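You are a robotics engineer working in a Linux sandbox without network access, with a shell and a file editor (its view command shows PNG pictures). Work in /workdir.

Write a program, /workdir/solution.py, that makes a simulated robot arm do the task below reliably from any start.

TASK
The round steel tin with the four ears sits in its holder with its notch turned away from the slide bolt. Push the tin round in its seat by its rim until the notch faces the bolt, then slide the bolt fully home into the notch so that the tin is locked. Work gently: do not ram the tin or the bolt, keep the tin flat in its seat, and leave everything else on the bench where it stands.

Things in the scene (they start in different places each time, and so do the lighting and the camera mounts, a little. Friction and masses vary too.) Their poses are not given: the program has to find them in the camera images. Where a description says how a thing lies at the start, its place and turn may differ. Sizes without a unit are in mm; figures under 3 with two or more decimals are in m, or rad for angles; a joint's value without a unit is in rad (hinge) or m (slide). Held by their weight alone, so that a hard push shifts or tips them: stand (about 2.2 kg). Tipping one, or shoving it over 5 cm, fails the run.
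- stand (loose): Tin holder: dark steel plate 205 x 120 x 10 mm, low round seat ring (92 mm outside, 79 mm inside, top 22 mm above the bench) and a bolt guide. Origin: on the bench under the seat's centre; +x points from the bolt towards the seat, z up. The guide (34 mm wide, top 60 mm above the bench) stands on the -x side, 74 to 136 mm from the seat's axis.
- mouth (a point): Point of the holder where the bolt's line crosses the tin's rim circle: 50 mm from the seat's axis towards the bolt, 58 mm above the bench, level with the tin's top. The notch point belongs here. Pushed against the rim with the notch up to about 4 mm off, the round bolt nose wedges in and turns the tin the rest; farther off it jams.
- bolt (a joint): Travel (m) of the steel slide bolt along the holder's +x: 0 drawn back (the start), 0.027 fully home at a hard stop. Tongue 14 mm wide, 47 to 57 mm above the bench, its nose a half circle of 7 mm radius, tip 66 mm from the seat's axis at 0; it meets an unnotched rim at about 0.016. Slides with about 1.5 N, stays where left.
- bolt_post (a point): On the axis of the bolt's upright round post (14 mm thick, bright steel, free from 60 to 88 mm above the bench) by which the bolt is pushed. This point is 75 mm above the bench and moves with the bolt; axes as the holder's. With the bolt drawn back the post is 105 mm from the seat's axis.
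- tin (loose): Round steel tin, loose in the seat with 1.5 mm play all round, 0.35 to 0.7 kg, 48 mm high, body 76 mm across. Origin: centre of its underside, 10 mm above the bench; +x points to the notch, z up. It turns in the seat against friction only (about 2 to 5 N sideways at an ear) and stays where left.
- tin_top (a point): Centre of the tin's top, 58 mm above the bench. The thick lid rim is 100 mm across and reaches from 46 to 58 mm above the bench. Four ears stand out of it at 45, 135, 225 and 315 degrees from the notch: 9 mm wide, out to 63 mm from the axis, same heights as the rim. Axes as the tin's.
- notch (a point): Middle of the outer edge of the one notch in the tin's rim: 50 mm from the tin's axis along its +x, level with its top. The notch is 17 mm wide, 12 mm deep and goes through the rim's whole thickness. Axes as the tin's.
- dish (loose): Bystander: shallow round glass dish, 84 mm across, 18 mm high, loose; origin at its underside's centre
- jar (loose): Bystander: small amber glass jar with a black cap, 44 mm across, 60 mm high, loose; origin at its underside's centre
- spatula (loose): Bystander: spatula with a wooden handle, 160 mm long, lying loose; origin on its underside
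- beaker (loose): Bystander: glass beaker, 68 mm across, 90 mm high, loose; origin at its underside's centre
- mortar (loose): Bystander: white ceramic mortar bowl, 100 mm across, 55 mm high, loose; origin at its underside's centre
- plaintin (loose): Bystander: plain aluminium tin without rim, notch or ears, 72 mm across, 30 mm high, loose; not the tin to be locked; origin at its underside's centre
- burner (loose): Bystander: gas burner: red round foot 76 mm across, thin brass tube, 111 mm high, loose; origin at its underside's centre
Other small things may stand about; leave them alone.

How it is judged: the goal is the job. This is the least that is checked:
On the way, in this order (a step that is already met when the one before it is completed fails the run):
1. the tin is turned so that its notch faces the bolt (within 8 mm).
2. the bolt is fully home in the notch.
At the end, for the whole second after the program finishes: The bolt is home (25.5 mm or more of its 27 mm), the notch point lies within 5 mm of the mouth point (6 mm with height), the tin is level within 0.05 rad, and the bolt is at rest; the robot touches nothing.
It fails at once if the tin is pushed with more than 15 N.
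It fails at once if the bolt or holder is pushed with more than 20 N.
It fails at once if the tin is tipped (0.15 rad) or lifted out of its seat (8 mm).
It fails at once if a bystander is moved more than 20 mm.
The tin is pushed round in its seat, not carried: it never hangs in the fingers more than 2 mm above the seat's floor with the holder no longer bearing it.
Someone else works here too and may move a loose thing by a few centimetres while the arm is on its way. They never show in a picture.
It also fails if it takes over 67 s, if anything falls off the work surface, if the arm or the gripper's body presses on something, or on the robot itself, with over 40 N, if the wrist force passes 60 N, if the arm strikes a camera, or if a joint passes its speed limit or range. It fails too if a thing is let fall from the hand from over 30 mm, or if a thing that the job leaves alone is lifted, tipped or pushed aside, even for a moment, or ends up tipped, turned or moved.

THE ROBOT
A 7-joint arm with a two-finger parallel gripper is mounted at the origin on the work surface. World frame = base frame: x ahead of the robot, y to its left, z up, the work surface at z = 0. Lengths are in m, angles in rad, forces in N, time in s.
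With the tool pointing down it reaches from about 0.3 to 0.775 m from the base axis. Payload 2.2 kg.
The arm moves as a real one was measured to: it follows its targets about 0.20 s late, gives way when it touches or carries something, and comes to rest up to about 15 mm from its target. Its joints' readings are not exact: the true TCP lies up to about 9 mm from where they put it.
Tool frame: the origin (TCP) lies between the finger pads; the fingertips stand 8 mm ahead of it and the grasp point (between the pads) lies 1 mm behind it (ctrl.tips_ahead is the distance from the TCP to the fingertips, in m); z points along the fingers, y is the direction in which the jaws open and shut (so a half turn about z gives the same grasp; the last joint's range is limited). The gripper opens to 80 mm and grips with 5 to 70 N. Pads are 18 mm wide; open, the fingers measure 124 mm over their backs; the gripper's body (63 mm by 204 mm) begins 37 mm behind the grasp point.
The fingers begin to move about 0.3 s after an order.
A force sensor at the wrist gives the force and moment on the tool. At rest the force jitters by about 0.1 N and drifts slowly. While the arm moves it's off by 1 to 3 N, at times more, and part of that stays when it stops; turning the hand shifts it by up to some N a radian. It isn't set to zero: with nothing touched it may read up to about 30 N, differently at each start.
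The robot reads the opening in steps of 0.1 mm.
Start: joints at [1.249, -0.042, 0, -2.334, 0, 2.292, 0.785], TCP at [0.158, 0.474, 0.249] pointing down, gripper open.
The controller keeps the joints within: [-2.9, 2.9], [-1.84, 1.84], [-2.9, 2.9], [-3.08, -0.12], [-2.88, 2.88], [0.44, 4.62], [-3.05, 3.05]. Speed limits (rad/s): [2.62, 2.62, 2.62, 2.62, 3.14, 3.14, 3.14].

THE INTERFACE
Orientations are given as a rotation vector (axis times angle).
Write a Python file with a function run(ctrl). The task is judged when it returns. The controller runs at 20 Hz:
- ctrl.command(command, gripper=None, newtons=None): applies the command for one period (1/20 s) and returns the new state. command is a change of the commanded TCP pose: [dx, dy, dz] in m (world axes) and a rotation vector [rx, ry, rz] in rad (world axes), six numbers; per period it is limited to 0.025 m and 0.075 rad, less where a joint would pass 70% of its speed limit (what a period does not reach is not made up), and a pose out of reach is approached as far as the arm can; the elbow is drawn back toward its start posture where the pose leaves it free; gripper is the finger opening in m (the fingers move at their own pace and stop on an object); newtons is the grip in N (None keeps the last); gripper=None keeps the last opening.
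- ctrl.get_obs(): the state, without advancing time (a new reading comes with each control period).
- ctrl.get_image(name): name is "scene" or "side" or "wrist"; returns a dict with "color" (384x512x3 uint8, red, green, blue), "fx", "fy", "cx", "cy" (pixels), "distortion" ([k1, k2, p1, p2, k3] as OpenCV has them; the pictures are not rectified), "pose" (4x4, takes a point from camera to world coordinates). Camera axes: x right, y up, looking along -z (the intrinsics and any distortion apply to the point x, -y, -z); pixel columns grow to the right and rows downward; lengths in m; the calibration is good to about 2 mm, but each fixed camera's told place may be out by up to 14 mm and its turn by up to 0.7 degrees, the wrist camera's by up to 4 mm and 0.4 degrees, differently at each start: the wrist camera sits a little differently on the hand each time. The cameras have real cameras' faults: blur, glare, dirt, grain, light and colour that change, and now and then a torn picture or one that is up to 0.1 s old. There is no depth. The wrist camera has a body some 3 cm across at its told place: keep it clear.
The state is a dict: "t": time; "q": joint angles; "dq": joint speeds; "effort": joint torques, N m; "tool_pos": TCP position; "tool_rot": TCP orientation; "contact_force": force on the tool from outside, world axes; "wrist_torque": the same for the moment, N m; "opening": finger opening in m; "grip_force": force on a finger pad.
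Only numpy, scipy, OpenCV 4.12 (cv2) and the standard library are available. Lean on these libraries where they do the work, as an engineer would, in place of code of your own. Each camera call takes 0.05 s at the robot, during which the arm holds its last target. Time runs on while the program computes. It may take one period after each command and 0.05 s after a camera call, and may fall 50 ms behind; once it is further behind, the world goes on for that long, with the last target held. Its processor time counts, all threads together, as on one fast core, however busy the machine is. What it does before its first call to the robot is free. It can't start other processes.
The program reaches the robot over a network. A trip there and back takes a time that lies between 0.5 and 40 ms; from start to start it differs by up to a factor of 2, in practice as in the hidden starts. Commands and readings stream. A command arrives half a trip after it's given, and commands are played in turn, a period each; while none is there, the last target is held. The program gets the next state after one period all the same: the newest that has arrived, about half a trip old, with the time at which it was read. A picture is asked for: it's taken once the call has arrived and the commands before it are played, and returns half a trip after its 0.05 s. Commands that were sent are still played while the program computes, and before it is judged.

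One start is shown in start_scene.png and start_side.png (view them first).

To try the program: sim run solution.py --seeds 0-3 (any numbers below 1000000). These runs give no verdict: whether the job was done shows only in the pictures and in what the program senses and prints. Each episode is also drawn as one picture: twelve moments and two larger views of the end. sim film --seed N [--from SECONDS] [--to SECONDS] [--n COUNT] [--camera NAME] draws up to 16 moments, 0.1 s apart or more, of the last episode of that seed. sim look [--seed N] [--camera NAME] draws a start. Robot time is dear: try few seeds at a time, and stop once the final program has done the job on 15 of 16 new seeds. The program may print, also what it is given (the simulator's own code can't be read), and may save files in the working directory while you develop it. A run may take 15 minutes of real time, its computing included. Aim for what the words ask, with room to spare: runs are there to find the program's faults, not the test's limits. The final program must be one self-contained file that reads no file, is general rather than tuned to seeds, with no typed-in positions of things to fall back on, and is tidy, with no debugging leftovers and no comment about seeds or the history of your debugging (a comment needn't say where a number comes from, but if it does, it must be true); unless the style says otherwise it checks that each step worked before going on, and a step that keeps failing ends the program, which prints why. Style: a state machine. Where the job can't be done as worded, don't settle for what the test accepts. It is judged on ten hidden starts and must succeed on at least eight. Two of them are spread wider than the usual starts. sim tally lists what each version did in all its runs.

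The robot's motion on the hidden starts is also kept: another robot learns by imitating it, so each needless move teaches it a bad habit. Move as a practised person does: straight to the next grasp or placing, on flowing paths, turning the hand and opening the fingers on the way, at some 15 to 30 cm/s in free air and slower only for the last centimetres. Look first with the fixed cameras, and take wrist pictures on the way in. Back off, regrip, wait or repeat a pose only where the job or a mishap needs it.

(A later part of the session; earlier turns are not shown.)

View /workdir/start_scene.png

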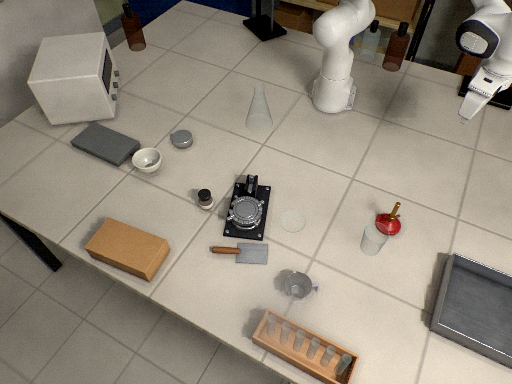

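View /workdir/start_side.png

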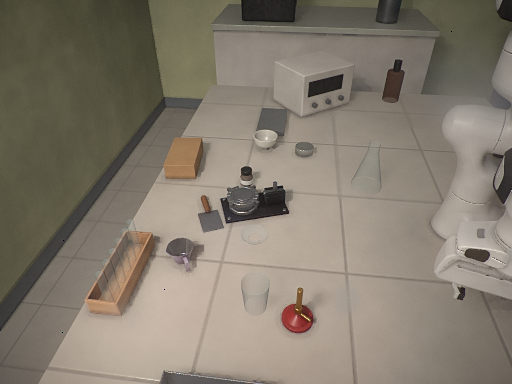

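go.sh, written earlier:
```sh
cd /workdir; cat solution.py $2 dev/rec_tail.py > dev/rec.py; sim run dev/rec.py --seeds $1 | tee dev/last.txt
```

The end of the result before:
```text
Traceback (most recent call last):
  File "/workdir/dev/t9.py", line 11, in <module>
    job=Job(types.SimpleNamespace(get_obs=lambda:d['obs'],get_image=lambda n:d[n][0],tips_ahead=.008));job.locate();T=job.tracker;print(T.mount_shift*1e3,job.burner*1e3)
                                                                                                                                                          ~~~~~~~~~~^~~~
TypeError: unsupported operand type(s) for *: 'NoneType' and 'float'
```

```bash
cd /workdir; cat > dev/t10.py <<'E'
import sys;sys.path.insert(0,'dev')
from show import *
import glob
def t(shot):
    view=View(shot);c=cv2.GaussianBlur(shot['color'].astype(np.float32),None,1);half=np.round(WORKSPACE_HALF/.006).astype(int)
    red=(c[...,0]+c[...,2]-2*c[...,1:].max(2))/(c.sum(2)+20)
    b=cv2.blur(view.read(view.plan(WORKSPACE_CENTRE,half,.006,.01),red),(10,10));_,s,_,at=cv2.minMaxLoc(b);cv2.circle(b,at,12,0,-1)
    xy=WORKSPACE_CENTRE+(at-half)*.006
    return '%.2f %.2f'%(s,b.max()),xy*1e3,int(np.linalg.norm(xy-find_holder(view)[1])*1e3)
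for f in sorted(glob.glob('data/s_*')):
    d=pickle.load(open(f,'rb'));print(t(d['scene'][0]),t(d['side'][0]))
for i in range(5,25): print(t(dict(d['scene'][0],color=cv2.imread(f'pics/look_{i}.png')[...,::-1].copy())))
E
python dev/t10.py; sed -i 's/job.burner\*1e3/job.burner/' dev/t9.py; python dev/t9.py
```

```text
('0.36 0.01', array([446.0, 378.0]), 424) ('0.25 0.01', array([458.0, 396.0]), 427)
('0.45 0.01', array([518.0, 444.0]), 441) ('0.21 0.00', array([506.0, 450.0]), 454)
('0.29 0.28', array([500.0, 420.0]), 394) ('0.28 0.02', array([512.0, 432.0]), 403)
('0.36 0.17', array([452.0, 450.0]), 486)
('0.46 0.02', array([536.0, 348.0]), 452)
('0.42 0.02', array([530.0, 402.0]), 419)
('0.37 0.02', array([464.0, 420.0]), 437)
('0.49 0.02', array([446.0, 414.0]), 308)
('0.40 0.02', array([470.0, 402.0]), 257)
('0.34 0.02', array([512.0, 396.0]), 526)
('0.42 0.00', array([482.0, 414.0]), 523)
('0.48 0.03', array([464.0, 450.0]), 474)
('0.39 0.00', array([548.0, 408.0]), 360)
('0.42 0.02', array([536.0, 420.0]), 295)
('0.40 0.01', array([482.0, 378.0]), 496)
('0.32 0.01', array([488.0, 378.0]), 237)
('0.09 0.01', array([506.0, 438.0]), 578)
('0.25 0.00', array([452.0, 360.0]), 579)
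('0.41 0.01', array([464.0, 444.0]), 386)
('0.41 0.00', array([446.0, 378.0]), 420)
('0.40 0.02', array([416.0, 426.0]), 437)
('0.27 0.02', array([476.0, 372.0]), 274)
('0.24 0.02', array([500.0, 420.0]), 448)
[ 2.6 -1.5  1.1] None
[550.0 -28.0   0.0 -33.5   0.0] 1 False False 29
[550.0 -28.0   0.0 -33.5   0.0] 2 False False 27
   ev [ 0.2  0.0  0.0 68.5] [ 570.8  -37.1    4.5  -33.9 -117.0] 0 True [ -74.0 -124.0] 37
   ev [58.9  0.0  0.0  0.0] [ 570.3  -36.9    3.5  -33.7 -116.7] 0 True [ -74.0 -126.0] 44
   ev [57.4  0.0  0.0  0.0] [ 570.2  -36.9    3.1  -33.6 -116.7] 0 True [ -74.0 -126.0] 45
   ev [49.4  0.5  0.0  0.1] [ 570.0  -36.7    3.0  -33.8 -116.6] 0 True [ -76.0 -128.0] 41
   ev [42.9  0.7  0.0  0.0] [ 569.4  -36.4    2.7  -33.7 -116.6] 0 True [ -78.0 -128.0] 43
   ev [46.2  2.0  0.0  0.0] [ 568.6  -36.3    2.5  -33.7 -116.6] 0 True [ -77.2 -128.0] 49
   ev [72.9  2.9  0.0  0.0] [ 567.8  -36.5    2.3  -33.5 -116.8] 0 True [ -74.0 -118.0] 46
   ev [75.0  0.4  0.5  0.0] [ 567.6  -36.5    2.5  -33.6 -116.9] 0 True [ -73.8 -118.0] 37
   ev [74.4  1.0  3.7  0.0] [ 567.7  -36.5    2.5  -33.7 -116.9] 0 True [ -73.9 -118.0] 35
   ev [74.5  0.8  2.3  0.0] [ 567.7  -36.4    2.4  -33.7 -116.8] 0 True [ -73.9 -118.0] 39
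   ev [73.0  0.6  2.9  1.1] [ 567.6  -36.1    2.3  -33.7 -116.7] 0 True [ -73.8 -118.4] 34
   ev [60.4  nan  3.4  1.1] [ 567.5  -35.8    2.5  -33.7 -116.7] 0 True [ -73.7 -118.7] 32
[225.0   0.0   0.0] 0.0032875537872314453
[2.4 2.7 0.1] None
[660.0  24.0   0.0  29.0   0.0] 1 False False 29
   ev [ 0.1  0.9 96.4  3.0] [664.8  20.1   7.7  29.1 155.4] 0 True [ 16.0 -86.0] 37
   ev [102.5   2.4   0.7   0.1] [664.7  18.8   6.8  29.6 155.4] 0 True [  34.0 -136.0] 49
   ev [58.6  0.0  0.7  1.1] [664.6  18.2   5.4  30.0 155.4] 0 True [  34.0 -136.0] 45
   ev [60.6  0.8  1.4  0.9] [664.4  18.1   4.7  29.9 155.4] 0 True [  34.0 -136.0] 45
   ev [65.8  1.1  0.4  2.1] [664.1  18.4   4.6  29.9 155.4] 0 True [  32.0 -138.0] 45
   ev [92.1  0.7  0.2  0.4] [663.7  18.8   4.6  29.9 155.4] 0 True [ 138.0 -160.0] 39
   ev [120.3   0.6   0.2   0.4] [662.8  19.0   4.2  30.0 155.3] 0 True [  28.0 -108.0] 42
   ev [135.4   0.0   0.0   0.5] [662.7  19.0   3.8  30.3 155.4] 0 True [  28.1 -108.0] 46
   ev [143.6   0.0   0.0   7.0] [662.6  18.7   2.9  30.4 155.4] 0 True [  34.0 -138.0] 45
   ev [146.2   0.0   1.2   0.5] [662.6  18.5   2.6  30.3 155.5] 0 True [  34.0 -138.0] 45
   ev [142.0   0.0   nan   0.0] [662.5  18.5   2.5  30.3 155.6] 0 True [  34.0 -138.0] 43
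   ev [116.0   0.0   nan   0.9] [662.4  18.7   2.6  30.3 155.7] 0 True [ 18.0 -94.0] 43
   ev [49.5  0.0  nan 23.4] [661.8  18.9   3.1  30.2 155.6] 0 True [ 18.6 -94.2] 37
[ 135.0 -180.0    0.0] 0.0022487640380859375
[ 3.6 -0.5 -0.7] [0.5 0.4]
[614.0  42.0   0.0 -28.5   0.0] 1 False False 21
[614.0  42.0   0.0 -28.5   0.0] 2 False False 23
   ev [ 0.7 59.1  0.0  4.8] [614.4  25.1   4.4 -29.0  57.5] 0 True [ -92.0 -104.0] 28
   ev [61.4  0.0  3.9  0.0] [613.9  25.2   3.3 -28.9  57.9] 0 True [ -92.0 -104.0] 40
   ev [61.8  0.0  3.3  0.0] [613.9  25.2   3.1 -28.9  57.9] 0 True [ -92.0 -104.0] 41
   ev [60.6  0.0  2.8  0.0] [614.0  25.4   2.9 -29.0  57.9] 0 True [ -94.0 -104.0] 31
   ev [45.7  0.0  1.7  1.5] [613.9  26.0   2.7 -28.9  57.9] 0 True [ -94.0 -104.6] 30
   ev [35.4  0.0  0.3  1.7] [613.7  26.7   2.4 -28.9  57.8] 0 True [ -93.7 -105.3] 32
   ev [48.6  0.0  3.1  2.5] [613.3  27.0   2.4 -28.8  57.7] 0 True [ -93.3 -105.6] 29
   ev [69.9  0.0  3.6  1.4] [612.9  27.2   2.6 -28.8  57.7] 0 True [ -92.0 -102.0] 33
   ev [76.3  0.0  2.8  1.3] [613.0  27.4   2.7 -28.9  57.8] 0 True [ -92.0 -104.0] 31
   ev [75.4  0.0  4.1  2.5] [612.9  27.5   2.7 -28.9  57.9] 0 True [ -92.0 -104.0] 30
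   ev [60.9  0.0  1.2  1.4] [612.6  27.9   2.9 -29.0  58.0] 0 True [ -92.0 -104.0] 29
   ev [48.1  1.2  0.7  nan] [612.4  28.2   3.2 -29.0  57.9] 0 True [ -92.0 -102.0] 27
[45.0  0.0  0.0] 0.0044803619384765625
```

```bash
cd /workdir; cat > dev/ed.py <<'E'
def edit(*pairs):
    s=open('/workdir/solution.py').read()
    for a,b in pairs:
        assert s.count(a)==1,(s.count(a),a)
        s=s.replace(a,b)
    open('/workdir/solution.py','w').write(s)
E
PYTHONPATH=dev python - <<'E'
from ed import edit
edit(('''step, hidden):
    """Centre and score (0..1) of the best set of level concentric circles within reach of xy."""''','''step, hidden, dark=False):
    """Centre and score (0..1) of the best level concentric circles within reach of xy, dark inside if asked."""
    order = 1 if dark else 2  # doubling a slope's angle drops its sign'''),
("slope ** 2 / (np.abs(slope) ** 2 + 0.1 ** 2)","slope ** order / (np.abs(slope) ** order + 0.1 ** order)"),
("np.exp(2j * np.angle(spoke))","np.exp(1j * order * np.angle(spoke))"),
('''    xy, score = find_circles(view, x[:2], z, (JAR_R - 0.001,), 0.16, 0.002, view.cover(view.hidden, holder))''','''    xy, score = find_circles(view, x[:2], z, (JAR_R,), 0.16, 0.002, view.cover(view.hidden, holder), dark=True)'''),
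("score > 0.25 and","score > 0.35 and"),
('''    red = np.float32(colour[..., 0] > 2.5 * colour[..., 1:].max(axis=2) + 10)
    _, share,''','''    red = (colour[..., 0] + colour[..., 2] - 2 * colour[..., 1:].max(axis=2)) / (colour.sum(axis=2) + 20)
    _, most,'''),("share > 0.4 else","most > 0.12 else"))
E
python dev/t9.py | cut -c60- | head -32; bash dev/go.sh 2; python dev/show.py $(awk '/rec /{print $2}' dev/last.txt) 3
```

View /workdir/dev/m.png

```text



17.0] 0 True [ -74.0 -124.0] 38
16.7] 0 True [ -74.0 -126.0] 49
16.7] 0 True [ -74.0 -126.0] 53
16.6] 0 True [ -74.0 -126.0] 46
16.6] 0 True [ -74.0 -124.0] 46
16.6] 0 True [ -73.2 -124.0] 47
16.8] 0 True [ -72.4 -123.9] 48
16.9] 0 True [ -72.2 -123.9] 48
16.9] 0 True [ -72.3 -123.9] 48
16.8] 0 True [ -72.3 -124.0] 45
16.7] 0 True [ -72.2 -124.3] 49
16.7] 0 True [ -72.1 -124.6] 43



 0 True [ -34.0 -102.0] 43
5.4] 0 True [  34.0 -132.0] 57
 0 True [  34.0 -134.0] 53
 0 True [  34.0 -134.0] 47
 0 True [  34.0 -134.0] 56
 0 True [104.0  16.0] 58
5.3] 0 True [88.0 38.0] 44
5.4] 0 True [82.0 34.0] 39
5.4] 0 True [  34.0 -136.0] 32
5.5] 0 True [82.0 26.0] 41
5.6] 0 True [  34.0 -136.0] 59
5.7] 0 True [ 20.0 -94.0] 51
 0 True [ 20.0 -90.0] 50

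seed 2: ran (13.6 s, 0.25 s of it while the program computed)
  peaks (forces smoothed over 0.04 s; joint_speed as a share of its limit): {'wrist_N': 7.42, 'joint_speed': 0.53}
  printed:
    Tin locked: the bolt is seen at 26.3 mm.
    rec 32025
seed 2 drawn, picture: /workdir/pics/film_8_2.png
1 run
[ 3.5 -0.5 -0.7] [0.5 0.4] (np.float64(0.7853981633974483), 0.0, np.float64(0.0))
 0.48 approach [-606.9  162.6  241.6] r 628.3 yaw 100 v 90 err [2.7 5.8 3.4] F [0.0 0.0 0.0] [0.0 0.0]
 0.63 approach [-603.1  161.2  239.0] r 624.2 yaw 100 v 180 err [-0.8 -2.2 -1.2] F [1.4 3.3 1.3] [0.0 0.0]
 0.78 approach [-573.0  155.3  222.1] r 593.7 yaw 100 v 268 err [-2.1 -2.4 -1.4] F [-0.5  1.6  1.4] [0.0 0.0]
 0.93 approach [-527.8  143.8  201.7] r 547.0 yaw 100 v 280 err [-0.3  5.5  2.2] F [-1.2 -0.5 -0.7] [0.0 0.0]
 1.08 approach [-492.2  132.7  190.8] r 509.8 yaw 100 v 280 err [1.8 7.0 3.1] F [-1.1 -0.9 -0.7] [0.0 0.0]
 1.23 approach [-460.7  123.5  187.2] r 476.9 yaw 100 v 280 err [-1.2 -2.0 -1.2] F [-0.9  1.5  0.6] [0.0 0.0]
 1.38 approach [-418.2  111.3  183.4] r 432.7 yaw 100 v 280 err [-1.2 -3.4 -2.5] F [-0.8 -0.2 -2.2] [0.0 0.0]
 1.53 approach [-375.3   98.1  181.8] r 387.9 yaw 100 v 280 err [ 1.9  0.1 -1.5] F [ 0.9 -1.0 -2.3] [0.0 0.0]
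 1.68 approach [-339.2   86.3  181.7] r 350.0 yaw 100 v 280 err [ 3.2 -3.1 -1.7] F [-0.7  0.2 -0.9] [0.0 0.0]
 1.83 approach [-298.8   78.3  181.8] r 308.9 yaw 100 v 280 err [ 0.5 -5.4 -1.9] F [ 0.8 -0.9 -0.7] [0.0 0.0]
 1.98 approach [-254.5   67.0  180.6] r 263.2 yaw 100 v 280 err [ 0.2 -1.6 -1.1] F [ 0.3  1.5 -0.8] [0.0 0.0]
 2.13 approach [-213.8   55.3  180.0] r 220.9 yaw 100 v 280 err [ 1.7 -0.5 -0.0] F [ 0.6  0.2 -0.6] [0.0 0.0]
 2.28 approach [-174.8   44.9  180.9] r 180.5 yaw 100 v 280 err [ 1.3 -1.8 -0.5] F [ 0.2 -1.8 -0.3] [0.0 0.0]
 2.49 approach [-120.5   30.0  181.4] r 124.2 yaw 100 v 244 err [-0.4 -5.2 -1.7] F [-0.8 -0.0  0.1] [0.0 0.0]
 2.71 approach [-77.4  29.2 173.9] r 82.6 yaw 101 v 194 err [ 0.2 -6.4 -1.5] F [ 0.5 -0.1 -0.8] [-122.7   -0.3]
 2.92 approach [-38.2  15.8 177.7] r 41.3 yaw 101 v 130 err [-2.0 -3.0  4.0] F [ 0.6  0.4 -0.4] [-122.5   -0.3]
 3.13 straddle [-13.2   6.3 181.6] r 14.4 yaw 101 v 157 err [3.8 1.2 3.0] F [-0.2 -0.6  1.0] [57.7 -0.3]
 3.28 straddle [ -2.1  -4.3 171.7] r 5.6 yaw 102 v 190 err [-5.9 -0.4 -1.7] F [ 1.4 -0.2  0.1] [57.7 -0.3]
 3.50 straddle [ 12.9 -43.4 137.8] r 46.0 yaw 103 v 161 err [0.8 4.7 4.0] F [-0.9 -0.2  0.2] [57.7 -0.3]
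 3.71 straddle [ 13.5 -53.0 114.8] r 55.4 yaw 103 v 150 err [3.0 1.6 1.2] F [-0.8 -0.1  0.3] [57.8 -0.3]
 3.86 straddle [ 12.5 -51.9  98.5] r 54.0 yaw 103 v 75 err [-8.8  0.6 -6.9] F [0.6 0.0 1.9] [57.8 -0.3]
 4.08 straddle [ 15.8 -64.8  77.1] r 67.3 yaw 103 v 84 err [1.6 0.3 2.1] F [-0.9 -1.0 -0.8] [57.9 -0.3]
 4.22 straddle [ 16.1 -62.2  70.3] r 64.9 yaw 103 v 41 err [ 3.6  1.7 -3.2] F [ 0.2 -0.1  0.4] [57.9 -0.3]
 4.44 straddle [ 13.5 -60.0  59.1] r 62.0 yaw 103 v 35 err [-1.6 -0.4 -2.2] F [0.3 0.1 0.5] [58.1 -0.1]
 4.65 turn_tin [ 16.1 -61.7  49.7] r 64.2 yaw 103 v 21 err [ 0.2 -0.1 -0.5] F [-0.6 -0.4  0.2] [58.1  0.1]
 4.80 turn_tin [ 15.7 -61.9  47.6] r 64.3 yaw 103 v 19 err [1.5 2.7 2.5] F [ 0.1 -0.6 -0.1] [58.1  0.1]
 5.02 turn_tin [ 10.9 -60.2  47.7] r 61.3 yaw 101 v 19 err [-2.2  3.3  1.8] F [ 0.3  0.4 -0.6] [58.4  0.1]
 5.17 turn_tin [  7.1 -62.2  48.0] r 62.7 yaw 100 v 35 err [-1.4  0.5  1.8] F [-0.3 -0.6 -0.4] [57.8  0.1]
 5.38 turn_tin [ -2.8 -63.5  47.2] r 63.4 yaw 95 v 35 err [-0.4 -1.3  2.6] F [ 0.0 -0.3 -0.3] [49.3  0.1]
 5.59 turn_tin [-11.1 -61.6  46.8] r 62.4 yaw 88 v 35 err [-1.1 -4.1  2.4] F [-0.2  0.8 -0.1] [40.1  0.2]
 5.74 turn_tin [-14.9 -60.6  47.6] r 62.2 yaw 84 v 35 err [-1.9 -3.8  2.2] F [-0.0 -1.6 -0.2] [35.6  0.2]
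 5.96 turn_tin [-20.7 -60.0  49.0] r 63.1 yaw 78 v 35 err [-1.2 -1.6  0.9] F [-0.2  0.3 -0.9] [30.9  0.2]
 6.11 turn_tin [-25.2 -58.6  49.7] r 63.4 yaw 73 v 35 err [-0.6 -0.9  0.3] F [-0.4 -0.7 -0.4] [26.9  0.2]
 6.33 turn_tin [-32.9 -54.2  50.1] r 62.9 yaw 66 v 34 err [-1.0 -1.4  0.0] F [ 0.3 -0.4 -0.5] [18.2  0.4]
 6.53 turn_tin [-38.3 -50.8  51.2] r 63.0 yaw 59 v 29 err [-0.5 -0.3 -0.4] F [ 0.8 -1.9 -0.5] [13.6  0.4]
 6.68 turn_tin [-41.7 -48.2  51.2] r 63.0 yaw 55 v 22 err [-0.7 -0.5 -0.8] F [-0.2 -0.5 -1.1] [9.4 0.4]
 6.90 turn_tin [-44.6 -45.4  51.1] r 62.7 yaw 51 v 16 err [-0.8 -0.1 -1.0] F [-0.2 -0.7  0.5] [5.5 0.4]
 7.05 turn_tin [-45.6 -44.2  51.1] r 62.6 yaw 49 v 11 err [-0.8  0.5 -1.0] F [-0.1 -0.4  0.8] [3.8 0.4]
 7.27 turn_tin [-46.4 -43.7  51.0] r 62.9 yaw 47 v 7 err [-0.7  2.0 -1.0] F [-0.4 -1.2  1.1] [3.8 0.5]
 7.47 turn_tin [-48.5 -40.9  50.5] r 62.6 yaw 46 v 5 err [-1.0  0.4 -0.7] F [-0.7 -0.9  0.7] [1.3 0.6]
 7.62 ease_off [-48.7 -40.8  50.4] r 62.7 yaw 45 v 20 err [-0.2 -1.5 -0.0] F [-0.5  0.1  0.2] [0.6 0.6]
 7.78 reach_po [-46.2 -45.0  49.6] r 63.8 yaw 46 v 30 err [ 0.4 -1.6 -2.2] F [-0.7  0.4 -0.5] [0.6 0.6]
 7.99 reach_po [-44.3 -47.9  51.1] r 64.7 yaw 46 v 134 err [1.4 2.3 4.4] F [-1.0  0.3 -1.3] [0.6 0.6]
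 8.21 reach_po [-43.8 -42.2  86.7] r 60.3 yaw 46 v 120 err [-0.2 -5.7  6.7] F [-1.3 -0.1  0.6] [0.6 0.6]
 8.36 reach_po [-46.0 -39.7 107.3] r 60.2 yaw 44 v 154 err [-5.9  0.1 -3.7] F [-0.2 -1.8  1.7] [0.6 0.6]
 8.57 reach_po [-85.9 -22.3 105.9] r 87.8 yaw 32 v 142 err [-1.3  1.9  3.1] F [-0.4 -0.9 -1.9] [0.5 0.6]
 8.72 reach_po [-107.2   -7.5  104.5] r 106.4 yaw 23 v 102 err [ 2.2 -7.4  5.0] F [ 1.4  1.1 -2.3] [0.5 0.6]
 8.94 reach_po [-114.0  -10.3  109.0] r 113.3 yaw 10 v 46 err [-4.5  4.2 -0.6] F [-0.3 -1.7 -0.1] [0.3 0.5]
 9.15 reach_po [-128.5   -2.1  110.4] r 127.2 yaw 2 v 37 err [-0.8  3.3 -0.0] F [ 0.3 -0.7 -0.4] [0.1 0.3]
 9.30 reach_po [-132.7    0.8  108.3] r 131.4 yaw -0 v 94 err [ 2.9 -0.9 -3.2] F [-0.1 -0.2  1.2] [0.1 0.3]
 9.52 reach_po [-129.9   -4.9   84.5] r 128.6 yaw -1 v 47 err [ 1.4  3.7 -6.8] F [-0.2 -2.1 -1.2] [0.5 0.2]
 9.67 reach_po [-129.1   -4.1   72.0] r 127.9 yaw -1 v 43 err [0.8 5.3 0.4] F [-0.4 -0.5 -1.5] [0.5 0.2]
 9.88 slide_bo [-125.9    2.4   84.8] r 124.8 yaw -1 v 43 err [-1.4 -2.2  2.4] F [-0.9 -0.2  0.4] [-0.1  0.1]
10.09 slide_bo [-122.0   -1.7   80.1] r 120.9 yaw -0 v 35 err [ 1.1  0.1 -6.4] F [-0.9 -0.5  2.1] [ 0.2 -0.2]
10.24 slide_bo [-118.5   -2.4   73.6] r 117.4 yaw -0 v 31 err [ 3.1  3.1 -0.4] F [-2.8 -3.0  1.2] [0.2 0.3]
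10.46 slide_bo [-108.3   -1.2   73.5] r 107.1 yaw -0 v 26 err [-0.2  1.1 -0.7] F [-2.1 -1.3  0.4] [ 0.0 12.3]
10.61 slide_bo [-104.2   -1.0   73.2] r 103.0 yaw -0 v 20 err [-1.3  1.1 -0.9] F [-1.7 -2.0  0.8] [ 0.0 17.4]
10.82 slide_bo [-100.8    0.5   72.3] r 99.4 yaw -0 v 20 err [-0.2 -0.1 -0.3] F [-2.2 -1.9  1.2] [-0.2 23.6]
11.03 slide_bo [-96.1   0.7  72.2] r 94.5 yaw -0 v 17 err [ 0.2 -0.6 -0.1] F [-2.1 -1.6  1.3] [-0.1 27.0]
11.18 slide_bo [-94.6   0.8  72.2] r 93.0 yaw -0 v 10 err [-0.0 -0.6 -0.1] F [-3.3 -1.8  1.8] [-0.1 27.0]
11.40 slide_bo [-94.5   0.8  72.4] r 92.9 yaw -0 v 10 err [ 2.1 -0.7 -0.2] F [-4.9 -2.1  3.1] [ 0.4 27.0]
11.55 withdraw [-94.4   0.8  72.5] r 92.8 yaw -0 v 30 err [2.4 0.2 0.1] F [-6.9 -2.2  3.7] [ 0.4 27.0]
11.77 withdraw [-97.1   0.1  70.8] r 95.5 yaw 0 v 26 err [-4.3  0.2  0.5] F [ 0.4 -0.0  1.1] [ 0.4 27.0]
11.97 withdraw [-106.5   -0.4   70.4] r 104.7 yaw 0 v 105 err [-0.7  0.5  3.2] F [-0.7 -0.0 -0.3] [ 0.5 26.8]
12.12 withdraw [-106.5    1.4   86.5] r 104.8 yaw 0 v 67 err [-0.2 -1.0  9.0] F [ 0.3 -0.1 -1.8] [ 0.5 26.8]
 2.39 approach [614.0  42.0   0.0 -28.5   0.0   0.0   0.0   0.0   0.0   0.0] ['0.32/1.0'] [0 0 0 0] 1 None 33
 2.61 approach [ 612.9   27.8    6.3  -29.1   -0.6   -0.6    0.1    0.6 -122.7   -0.3] ['0.75/0.9'] [2 0 0 0] 0 None 39
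 2.83 approach [ 613.5   27.1    5.6  -29.1   -0.6   -0.6    0.2    0.8 -122.5   -0.3] ['0.76/0.8', '0.76/0.8'] [2 0 0 0] 0 None 43
 3.03 approach [613.8  26.3   4.2 -29.1  -0.5  -0.6   0.2   0.9  57.7  -0.3] ['0.77/1.0', '0.77/1.0'] [37  0  2  0] 0 None 47
 3.35 straddle [613.6  25.5   2.8 -29.1  -0.6  -0.7  -0.0   0.8  57.7  -0.3] ['0.78/1.0', '0.78/1.0'] [49  0  2  0] 0 None 33
 3.66 straddle [613.1  26.1   2.2 -29.0  -0.2  -0.6  -0.1   0.7  57.8  -0.3] ['0.77/1.0', '0.78/1.0'] [57  0  2  0] 0 None 51
 3.98 straddle [612.6  26.6   2.4 -29.0  -0.0  -0.5  -0.1   0.6  57.9  -0.3] ['0.77/0.8', '0.77/0.8'] [58  0  2  0] 0 None 38
 4.29 straddle [612.6  27.4   3.5 -29.1   0.2  -0.3  -0.2   0.5  58.1  -0.1] ['0.72/0.7', '0.74/0.7'] [56  0  2  0] 0 None 43
 4.60 straddle [612.6  27.9   3.6 -29.1   0.1  -0.1  -0.1   0.4  58.1   0.1] ['0.68/0.7', '0.71/0.7'] [52  1  2  0] 0 None 53
 4.92 turn_tin [612.4  28.6   4.1 -29.2   0.1  -0.0   0.1   0.2  58.4   0.1] ['0.70/0.6'] [52  1  2  0] 0 None 6
 5.23 turn_tin [612.1  28.8   4.2 -29.3   0.0  -0.1   0.2  -0.1  57.2   0.1] ['0.69/0.6'] [52  1  2  0] 0 None 4
 5.54 turn_tin [611.3  29.2   4.9 -29.5  -0.0  -0.1  -0.1  -0.3  43.5   0.2] ['0.70/0.6'] [52  1  2  0] 0 None 6
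 5.86 turn_tin [611.5  29.2   5.0 -29.4  -0.1  -0.2  -0.2  -0.3  34.9   0.2] ['0.61/0.6'] [52  1  2  0] 0 None 3
 6.17 turn_tin [611.5  28.5   4.9 -29.0   0.1  -0.8  -0.6  -0.2  26.1   0.4] ['0.63/0.6'] [52  1  2  0] 0 None 5
 6.48 turn_tin [611.4  28.6   4.4 -28.6  -0.5  -1.1  -1.0  -0.1  16.4   0.4] ['0.70/0.7'] [52  1  2  0] 0 None 8
 6.80 turn_tin [611.4  28.7   4.4 -28.4  -0.6  -1.0  -1.2  -0.1   8.3   0.4] ['0.72/0.7'] [52  1  2  0] 0 None 10
 7.12 turn_tin [611.8  28.7   4.4 -28.4  -0.6  -0.2  -1.2   0.0   4.8   0.5] ['0.68/0.7'] [52  1  2  0] 0 None 11
 7.42 turn_tin [611.8  28.8   4.5 -28.4  -0.5  -0.2  -1.2   0.2   3.2   0.6] ['0.66/0.7'] [52  1  2  0] 0 None 7
 7.84 reach_po [612.3  28.7   4.5 -28.4  -0.4   0.1  -1.2   0.3   0.6   0.6] ['0.62/0.6', '0.64/0.6'] [52  1  2  0] 0 None 35
 8.16 reach_po [612.4  28.3   4.2 -28.4  -0.7  -0.5  -1.2   0.6   0.6   0.6] ['0.64/0.7', '0.64/0.7'] [57  2  2  0] 0 None 47
 8.47 reach_po [612.2  27.5   3.1 -28.7  -0.4  -0.5  -1.1   0.5   0.5   0.6] ['0.75/0.8', '0.75/0.8'] [57  2  2  0] 0 [ -27 -133] 41
 8.79 reach_po [612.2  27.5   3.7 -28.8  -0.2  -0.6  -1.2   0.1   0.3   0.5] ['0.74/0.5', '0.73/0.5'] [57  2  2  0] 0 [ -26 -133] 35
 9.10 reach_po [612.3  27.8   3.7 -28.8  -0.3  -0.4  -1.3   0.0   0.1   0.3] ['0.74/0.4', '0.73/0.4'] [57  2  2  0] 0 [ -26 -133] 27
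 9.42 reach_po [612.3  28.0   3.9 -28.7  -0.2  -0.3  -1.3   0.2   0.5   0.2] ['0.72/0.3', '0.24/1.0'] [57  2  2  0] 0 [ -27 -133] 55
 9.73 reach_po [612.4  28.5   3.6 -28.7   0.1  -0.2  -1.2   0.1  -0.1   0.1] ['0.70/0.3', '0.18/0.8'] [57  2  2  0] 0 [ -26 -134] 36
10.04 slide_bo [612.3  28.1   3.5 -28.7  -0.0  -0.2  -1.2  -0.1   0.2  -0.2] ['0.71/0.4'] [57  2  2  0] 0 [ -26 -134] 5
10.36 slide_bo [612.6  28.4   3.6 -28.6  -0.1  -0.2  -1.1  -0.1   0.0   4.1] ['0.67/0.4'] [57  2  2  0] 0 [ -27 -134] 8
10.68 slide_bo [612.1  28.6   3.5 -28.5  -0.2  -0.4  -1.4   0.0  -0.2  19.9] ['0.70/0.5'] [57  2  2  0] 0 [ -27 -134] 9
10.98 slide_bo [611.9  28.6   3.5 -28.5  -0.2  -0.5  -1.6   0.0  -0.1  25.0] ['0.70/0.5'] [57  2  2  0] 0 [ -26 -134] 10
11.30 slide_bo [611.9  28.6   3.3 -28.5  -0.3  -0.5  -1.6   0.0   0.4  27.0] ['0.72/0.5'] [57  2  2  0] 0 [ -27 -134] 9
11.62 withdraw [612.0  28.6   3.3 -28.5  -0.3  -0.5  -1.6   0.0   0.4  27.0] ['0.70/0.5'] [57  2  2  0] 0 [ -27 -134] 9
11.93 withdraw [611.8  28.8   3.2 -28.5  -0.2  -0.5  -1.8   0.1   0.5  26.8] ['0.70/0.5'] [57  2  2  0] 0 [ -26 -134] 5
12.24 withdraw [612.5  28.2   3.8 -28.5  -0.2  -0.5  -1.4   0.1   0.1  26.3] ['0.71/0.5'] [57  2  2  0] 0 [ -27 -134] 9
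```

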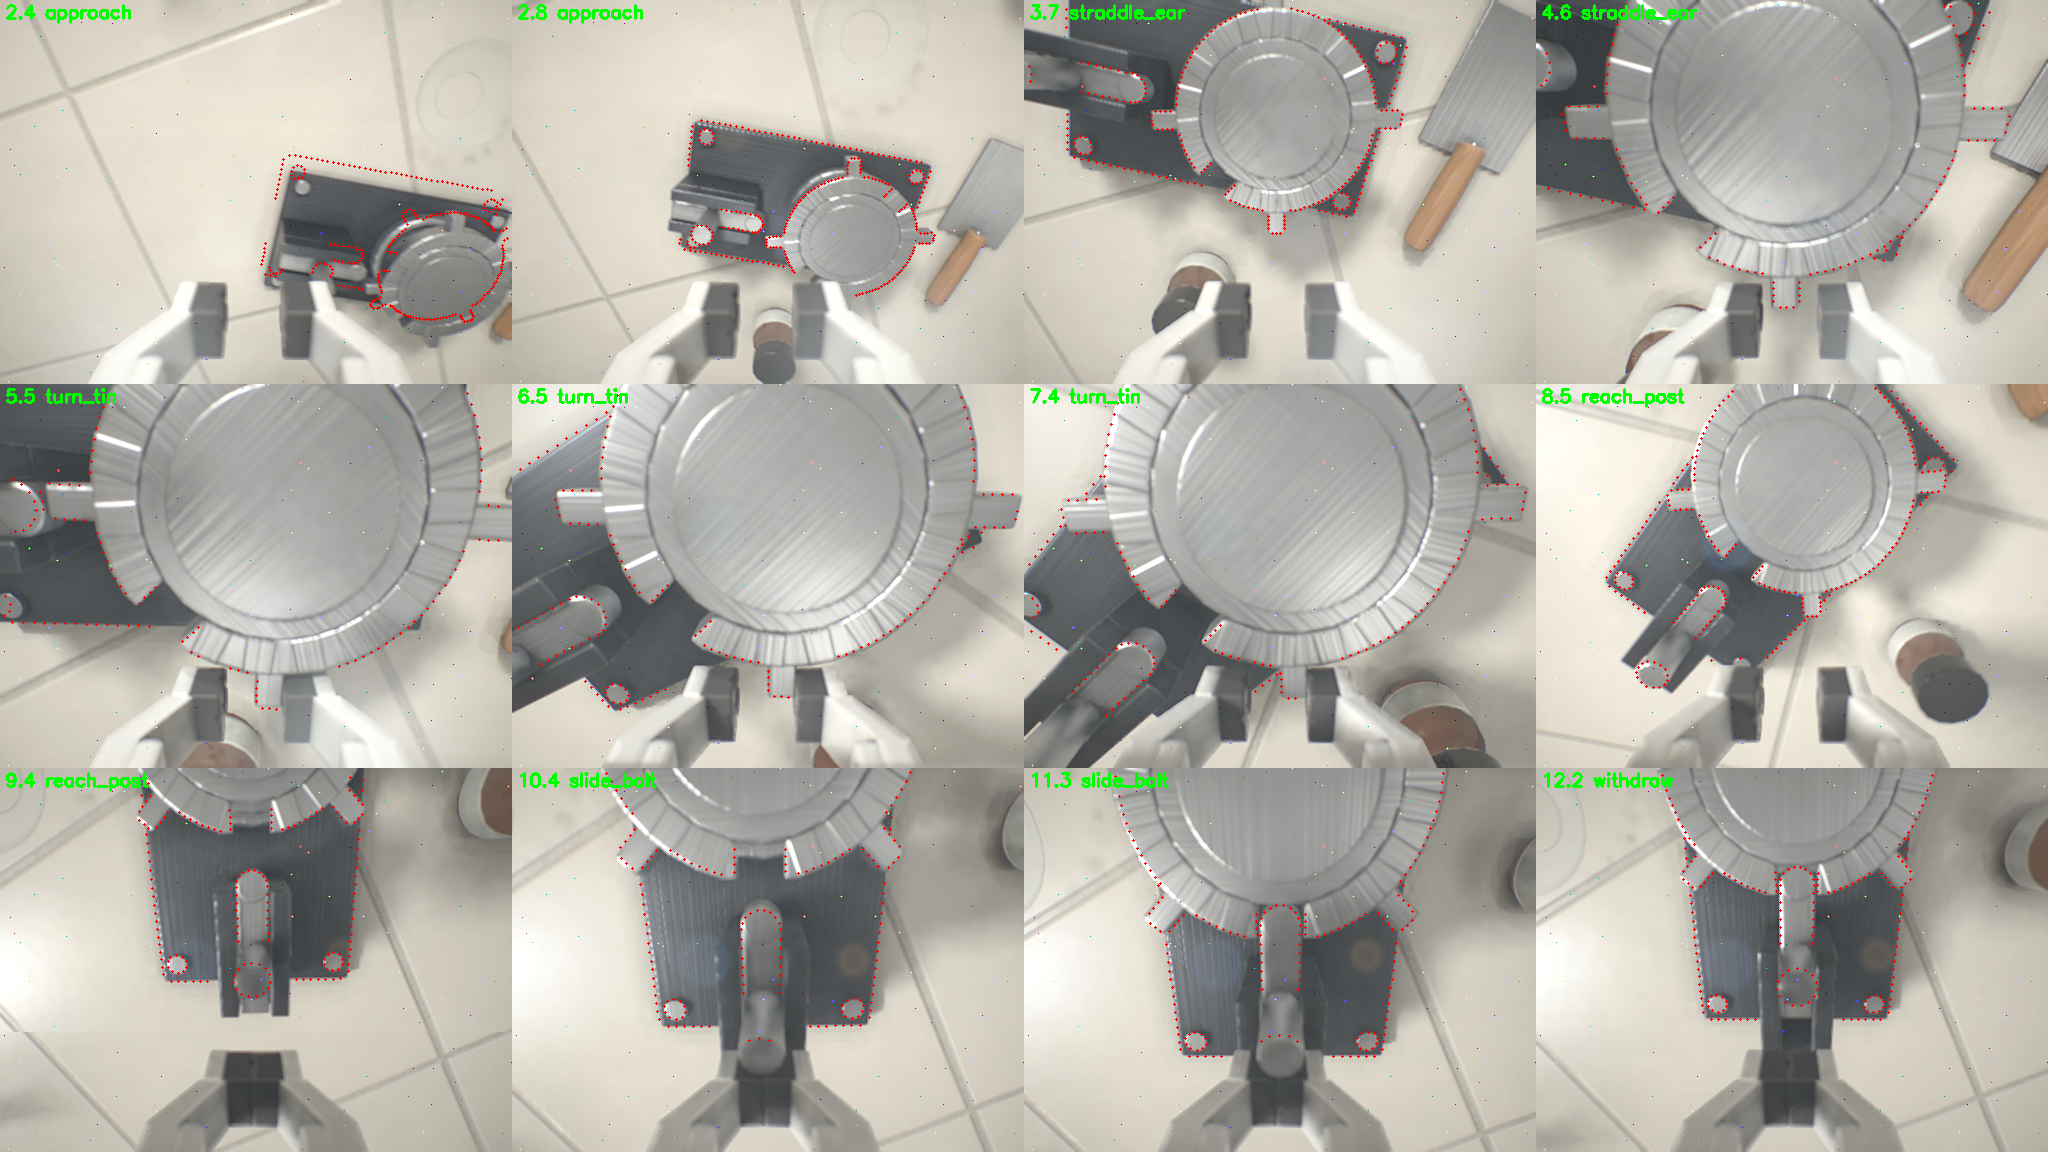

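```bash
cd /workdir; PYTHONPATH=dev python - <<'E'
from ed import edit
s=open('solution.py').read()
old=s[s.index('    def relax(self):'):s.index('    def give(self')]
new='''    def relax(self):
        """Drops the pressure built up against whatever the hand touches."""
        self.ref = self.model = self.pose
        self.speed = self.model_speed = np.zeros(4)
        self.error = self.trim = np.zeros(6)

    def move(self, speed, push):
        """One control period: eases the reference towards the speed, expecting to exert the force push."""
        elapsed, self.time = max(self.obs["t"] - self.time, self.PERIOD), self.obs["t"]
        for _ in range(round(elapsed / 0.005)):
            pull = self.ref - self.model - self.LAG * self.model_speed
            self.model_speed = self.model_speed + 0.005 * pull / self.INERTIA
            self.model = self.model + 0.005 * self.model_speed
        due = self.model - self.DELAY * self.model_speed
        error = np.r_[due[:3] - self.obs["tool_pos"],
                      (pointing_down(due[3]) * Rotation.from_rotvec(self.obs["tool_rot"]).inv()).as_rotvec()]
        dt = min(elapsed, 1.6 * self.PERIOD)  # a picture's pause is only partly made up
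        trim = self.trim + self.KI * error * dt
        self.trim = np.r_[limit(trim[:3], 0.02), limit(trim[3:], 0.05)]
        offset = self.KP * error + self.trim + self.KD * (error - self.error) / elapsed
        self.error = error

        change = speed - self.speed
        self.speed = self.speed + np.r_[limit(change[:3], 0.6 * dt), limit(change[3], 4.0 * dt)]
        self.ref = self.ref + np.r_[self.speed[:3] * dt, limit(self.speed[3] * dt, 0.068)]
        offset += self.give(error, push)
        shift = limit(self.ref[:3] + offset[:3] - self.target, 0.0245)
        aim = Rotation.from_rotvec(offset[3:]) * pointing_down(self.ref[3])
        turn = limit((aim * self.target_rot.inv()).as_rotvec(), 0.074)
        self.target, self.target_rot = self.target + shift, Rotation.from_rotvec(turn) * self.target_rot
        self.obs = self.ctrl.command(np.r_[shift, turn], gripper=self.opening, newtons=20)
        self.force += 0.6 * (self.obs["contact_force"] - self.force)

'''
edit((old,new),
("wanted = np.r_[self.speed[:3], 0, 0, self.speed[3]] + error","speed = 0.7 * self.model_speed + 0.3 * self.speed\n        wanted = np.r_[speed[:3], 0, 0, speed[3]] + self.KE * error"),
("    KP, KI, KD = 0.5, 2.5, 0.05","    KP, KI, KD, KE = 0.5, 2.5, 0.05, 1.0"),
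("0.08, 0.155, np","0.06, 0.17, np"),
('''        self.speed, self.acceleration = np.zeros(4), np.zeros(4)
        self.error, self.trim, self.sliding = np.zeros(6), np.zeros(6), np.zeros(7)
''','''        self.speed = np.zeros(4)
        self.model, self.model_speed = self.ref, self.speed  # the same arm without friction or load
        self.error, self.trim, self.sliding = np.zeros(6), np.zeros(6), np.zeros(7)
'''),
("0.28, 0.04, 1.1, 0.55","0.28, 0.045, 1.3, 0.65"),
('''        self.arm.opening, yaw = STRADDLE, self.arm.ref[3]
''','''        self.arm.opening = STRADDLE
        yaw = np.pi / 4 + np.arctan2(self.tracker.x[1], self.tracker.x[0])  # the last joint at mid range
'''),
('''            goal = np.r_[self.hand_pose([0, 0, LOOK_TIPS], 0)[:3], yaw]
            self.step(self.speed_towards(goal), look=np.linalg.norm((goal - self.arm.pose)[:2]) < 0.19)
''','''            goal = np.r_[self.tracker.x[POS] + spin([-0.03, 0, LOOK_TIPS + self.tips_ahead], yaw), yaw]
            gap = goal - self.arm.ref
            distance = np.linalg.norm(gap * [1, 1, 1, CRUISE / YAW_RATE]) + 1e-9
            self.step(gap / distance * min(CRUISE, braking_speed(distance, 0.35)), look=self.miss(goal) < 0.19)
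'''),
('''            miss = max(self.miss(goal), 0 if tracker.steady and not tracker.misses else 0.006)
            rest = self.guard_descent(rest, TIN_TOP)
            if self.tips > TIN_TOP:
                goal[2] += np.interp(miss, [0.003, 0.006, 0.04, 0.2], [0, 0.02, 0.06, 0.16])
            self.step(self.speed_towards(goal, creep_below=TIN_TOP))
''','''            miss = max(self.coming_miss(goal), 0 if tracker.steady and not tracker.misses else 0.006)
            rest = self.guard_descent(rest, TIN_TOP)
            if self.tips > TIN_TOP:
                funnel = np.interp(miss, [0.003, 0.006, 0.04, 0.2], [0, 0.02, 0.06, 0.16])
                goal[2] = min(goal[2] + funnel, self.arm.ref[2])
            self.step(self.speed_towards(goal, creep_below=TIN_TOP + 0.01))
'''),
('''            goal[2] += np.interp(miss, [0.004, 0.009], [0, CLEAR_TIPS - POST_TIPS])
            speed = self.speed_towards(goal, creep_below=POST_TIPS)
            if miss > 0.02:
                speed[[0, 1, 3]] *= np.interp(self.tips, [TIN_TOP + 0.002, POST_TOP + 0.004], [0, 1])
            if self.tips > TIN_TOP + 0.002:
''','''            goal[2] += np.interp(self.coming_miss(goal), [0.006, 0.014], [0, CLEAR_TIPS - POST_TIPS])
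            speed = self.speed_towards(goal, creep_below=POST_TIPS)
            if miss > 0.02:
                speed[[0, 1, 3]] *= np.interp(self.tips, [TIN_TOP - 0.002, TIN_TOP + 0.02], [0, 1])
            else:
                speed[2] = min(speed[2], 0)
            if self.tips > TIN_TOP + 0.002:
'''),
('''    def speed_towards(''','''    def coming_miss(self, goal):
        """The miss once the arm has caught up with its reference."""
        gap = goal - self.arm.ref
        return np.hypot(*(gap[:2] + self.arm.error[:2])) + 0.04 * abs(gap[3])

    def speed_towards('''),
("soft = 0.18 * braking","soft = 0.12 * braking"),
("0.180, 0.050,","0.190, 0.050,"))
E
cat > dev/t11.py <<'E'
import sys;sys.path.insert(0,'dev')
from show import *
from fake import *
import solution,io,contextlib
ALT=np.array([73.946,6.49,110.093,21.747,35.851,55.597,11.627,13.529,1.248,19.414,6.487,7.02,6.536,1.842,0.643,0.37,0.296,0.947,0.694,1.098,0.256,272.101,5.76,20.137,0.74,0.112,3.842,0.916])
def trial(g,c,yaw,turn,alt=False,verbose=False):
    for k,v in g.items(): setattr(Arm,k,v if k!='INERTIA' else np.array([v,v,v,.008]))
    f=Fake();f.get_image=lambda n:f.adv(.065)
    if alt:f.P=ALT
    job=Job(f);T=job.tracker;T.x[:2]=c;T.x[YAW]=yaw;T.x[TURN]=turn;job.locate=lambda:State.APPROACH
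    def up(s,t): T.steady+=1;T.evidence[0]+=.1;T.looks+=1
    T.update=up;mv=job.arm.move;L=[]
    def move(s,p):
        f.ext=-p*.8;mv(s,p);a=job.arm;L.append([job.tips,*spin(a.error[:3],-a.pose[3])])
        if verbose and len(L)%3==0: print('%.2f'%f.t,spin(a.pose[:3]-T.x[:3],-yaw)*1e3-[0,0,8],int(np.degrees(a.pose[3]-yaw)),np.array(L[-1][1:])*1e3)
    job.arm.move=move;o=io.StringIO()
    with contextlib.redirect_stdout(sys.stdout if verbose else o): job.run()
    L=np.abs(L)*1e3;low=L[:,0]<60
    return np.r_[f.t,L[low,1:].max(0),L[~low,1:].max(),np.sqrt((L[:,1:]**2).mean())*10,'not' in o.getvalue()]
cases=[((.61,.03),-.5,1.,0),((.57,-.04),-.6,-2,0),((.66,.02),.5,2.7,0),((.55,.15),.1,-1.2,1),((.66,-.15),.1,2,1)]
def f(g): return str(g)+' '+str(np.mean([trial(g,*c) for c in cases],0))
if __name__=='__main__':
    from multiprocessing import Pool
    b=dict(KP=.5,KI=2.5,KD=.05,KE=1,DELAY=.06,LAG=.17,INERTIA=.018);b.update(eval(sys.argv[1]))
    print('\n'.join(Pool(4).map(f,[dict(b,**d) for d in eval(sys.argv[2])])))
E
OMP_NUM_THREADS=1 python dev/t11.py {} "[{},dict(KP=.3,KI=1.5),dict(KP=.5,KI=1.5,KD=.08),dict(KP=.2,KI=2,KD=.03),dict(KD=.09),dict(KE=3),dict(DELAY=.04),dict(DELAY=.08),dict(LAG=.15),dict(LAG=.19),dict(INERTIA=.013),dict(INERTIA=.024)]"
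```

```text
{'KP': 0.5, 'KI': 2.5, 'KD': 0.05, 'KE': 1, 'DELAY': 0.06, 'LAG': 0.17, 'INERTIA': 0.018} [16.1  1.7  3.0  2.7  6.5 14.3  0.0]
{'KP': 0.3, 'KI': 1.5, 'KD': 0.05, 'KE': 1, 'DELAY': 0.06, 'LAG': 0.17, 'INERTIA': 0.018} [16.2  1.9  2.9  2.9  7.1 16.2  0.0]
{'KP': 0.5, 'KI': 1.5, 'KD': 0.08, 'KE': 1, 'DELAY': 0.06, 'LAG': 0.17, 'INERTIA': 0.018} [16.1  1.8  3.0  3.1  6.5 14.6  0.0]
{'KP': 0.2, 'KI': 2, 'KD': 0.03, 'KE': 1, 'DELAY': 0.06, 'LAG': 0.17, 'INERTIA': 0.018} [16.2  1.9  3.0  2.7  7.4 17.2  0.0]
{'KP': 0.5, 'KI': 2.5, 'KD': 0.09, 'KE': 1, 'DELAY': 0.06, 'LAG': 0.17, 'INERTIA': 0.018} [16.1  1.6  3.0  2.9  6.3 13.7  0.0]
{'KP': 0.5, 'KI': 2.5, 'KD': 0.05, 'KE': 3, 'DELAY': 0.06, 'LAG': 0.17, 'INERTIA': 0.018} [16.1  1.7  3.1  2.7  6.5 14.2  0.0]
{'KP': 0.5, 'KI': 2.5, 'KD': 0.05, 'KE': 1, 'DELAY': 0.04, 'LAG': 0.17, 'INERTIA': 0.018} [16.0  1.8  3.1  2.6  6.9 14.6  0.0]
{'KP': 0.5, 'KI': 2.5, 'KD': 0.05, 'KE': 1, 'DELAY': 0.08, 'LAG': 0.17, 'INERTIA': 0.018} [16.4  1.7  2.9  2.8  7.5 15.8  0.0]
{'KP': 0.5, 'KI': 2.5, 'KD': 0.05, 'KE': 1, 'DELAY': 0.06, 'LAG': 0.15, 'INERTIA': 0.018} [16.1  2.0  2.8  2.6  6.6 14.0  0.0]
{'KP': 0.5, 'KI': 2.5, 'KD': 0.05, 'KE': 1, 'DELAY': 0.06, 'LAG': 0.19, 'INERTIA': 0.018} [16.3  1.6  3.1  2.8  7.6 16.4  0.0]
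{'KP': 0.5, 'KI': 2.5, 'KD': 0.05, 'KE': 1, 'DELAY': 0.06, 'LAG': 0.17, 'INERTIA': 0.013} [16.1  1.6  3.1  2.8  7.4 15.1  0.0]
{'KP': 0.5, 'KI': 2.5, 'KD': 0.05, 'KE': 1, 'DELAY': 0.06, 'LAG': 0.17, 'INERTIA': 0.024} [16.2  1.8  3.0  2.7  7.0 15.1  0.0]
```

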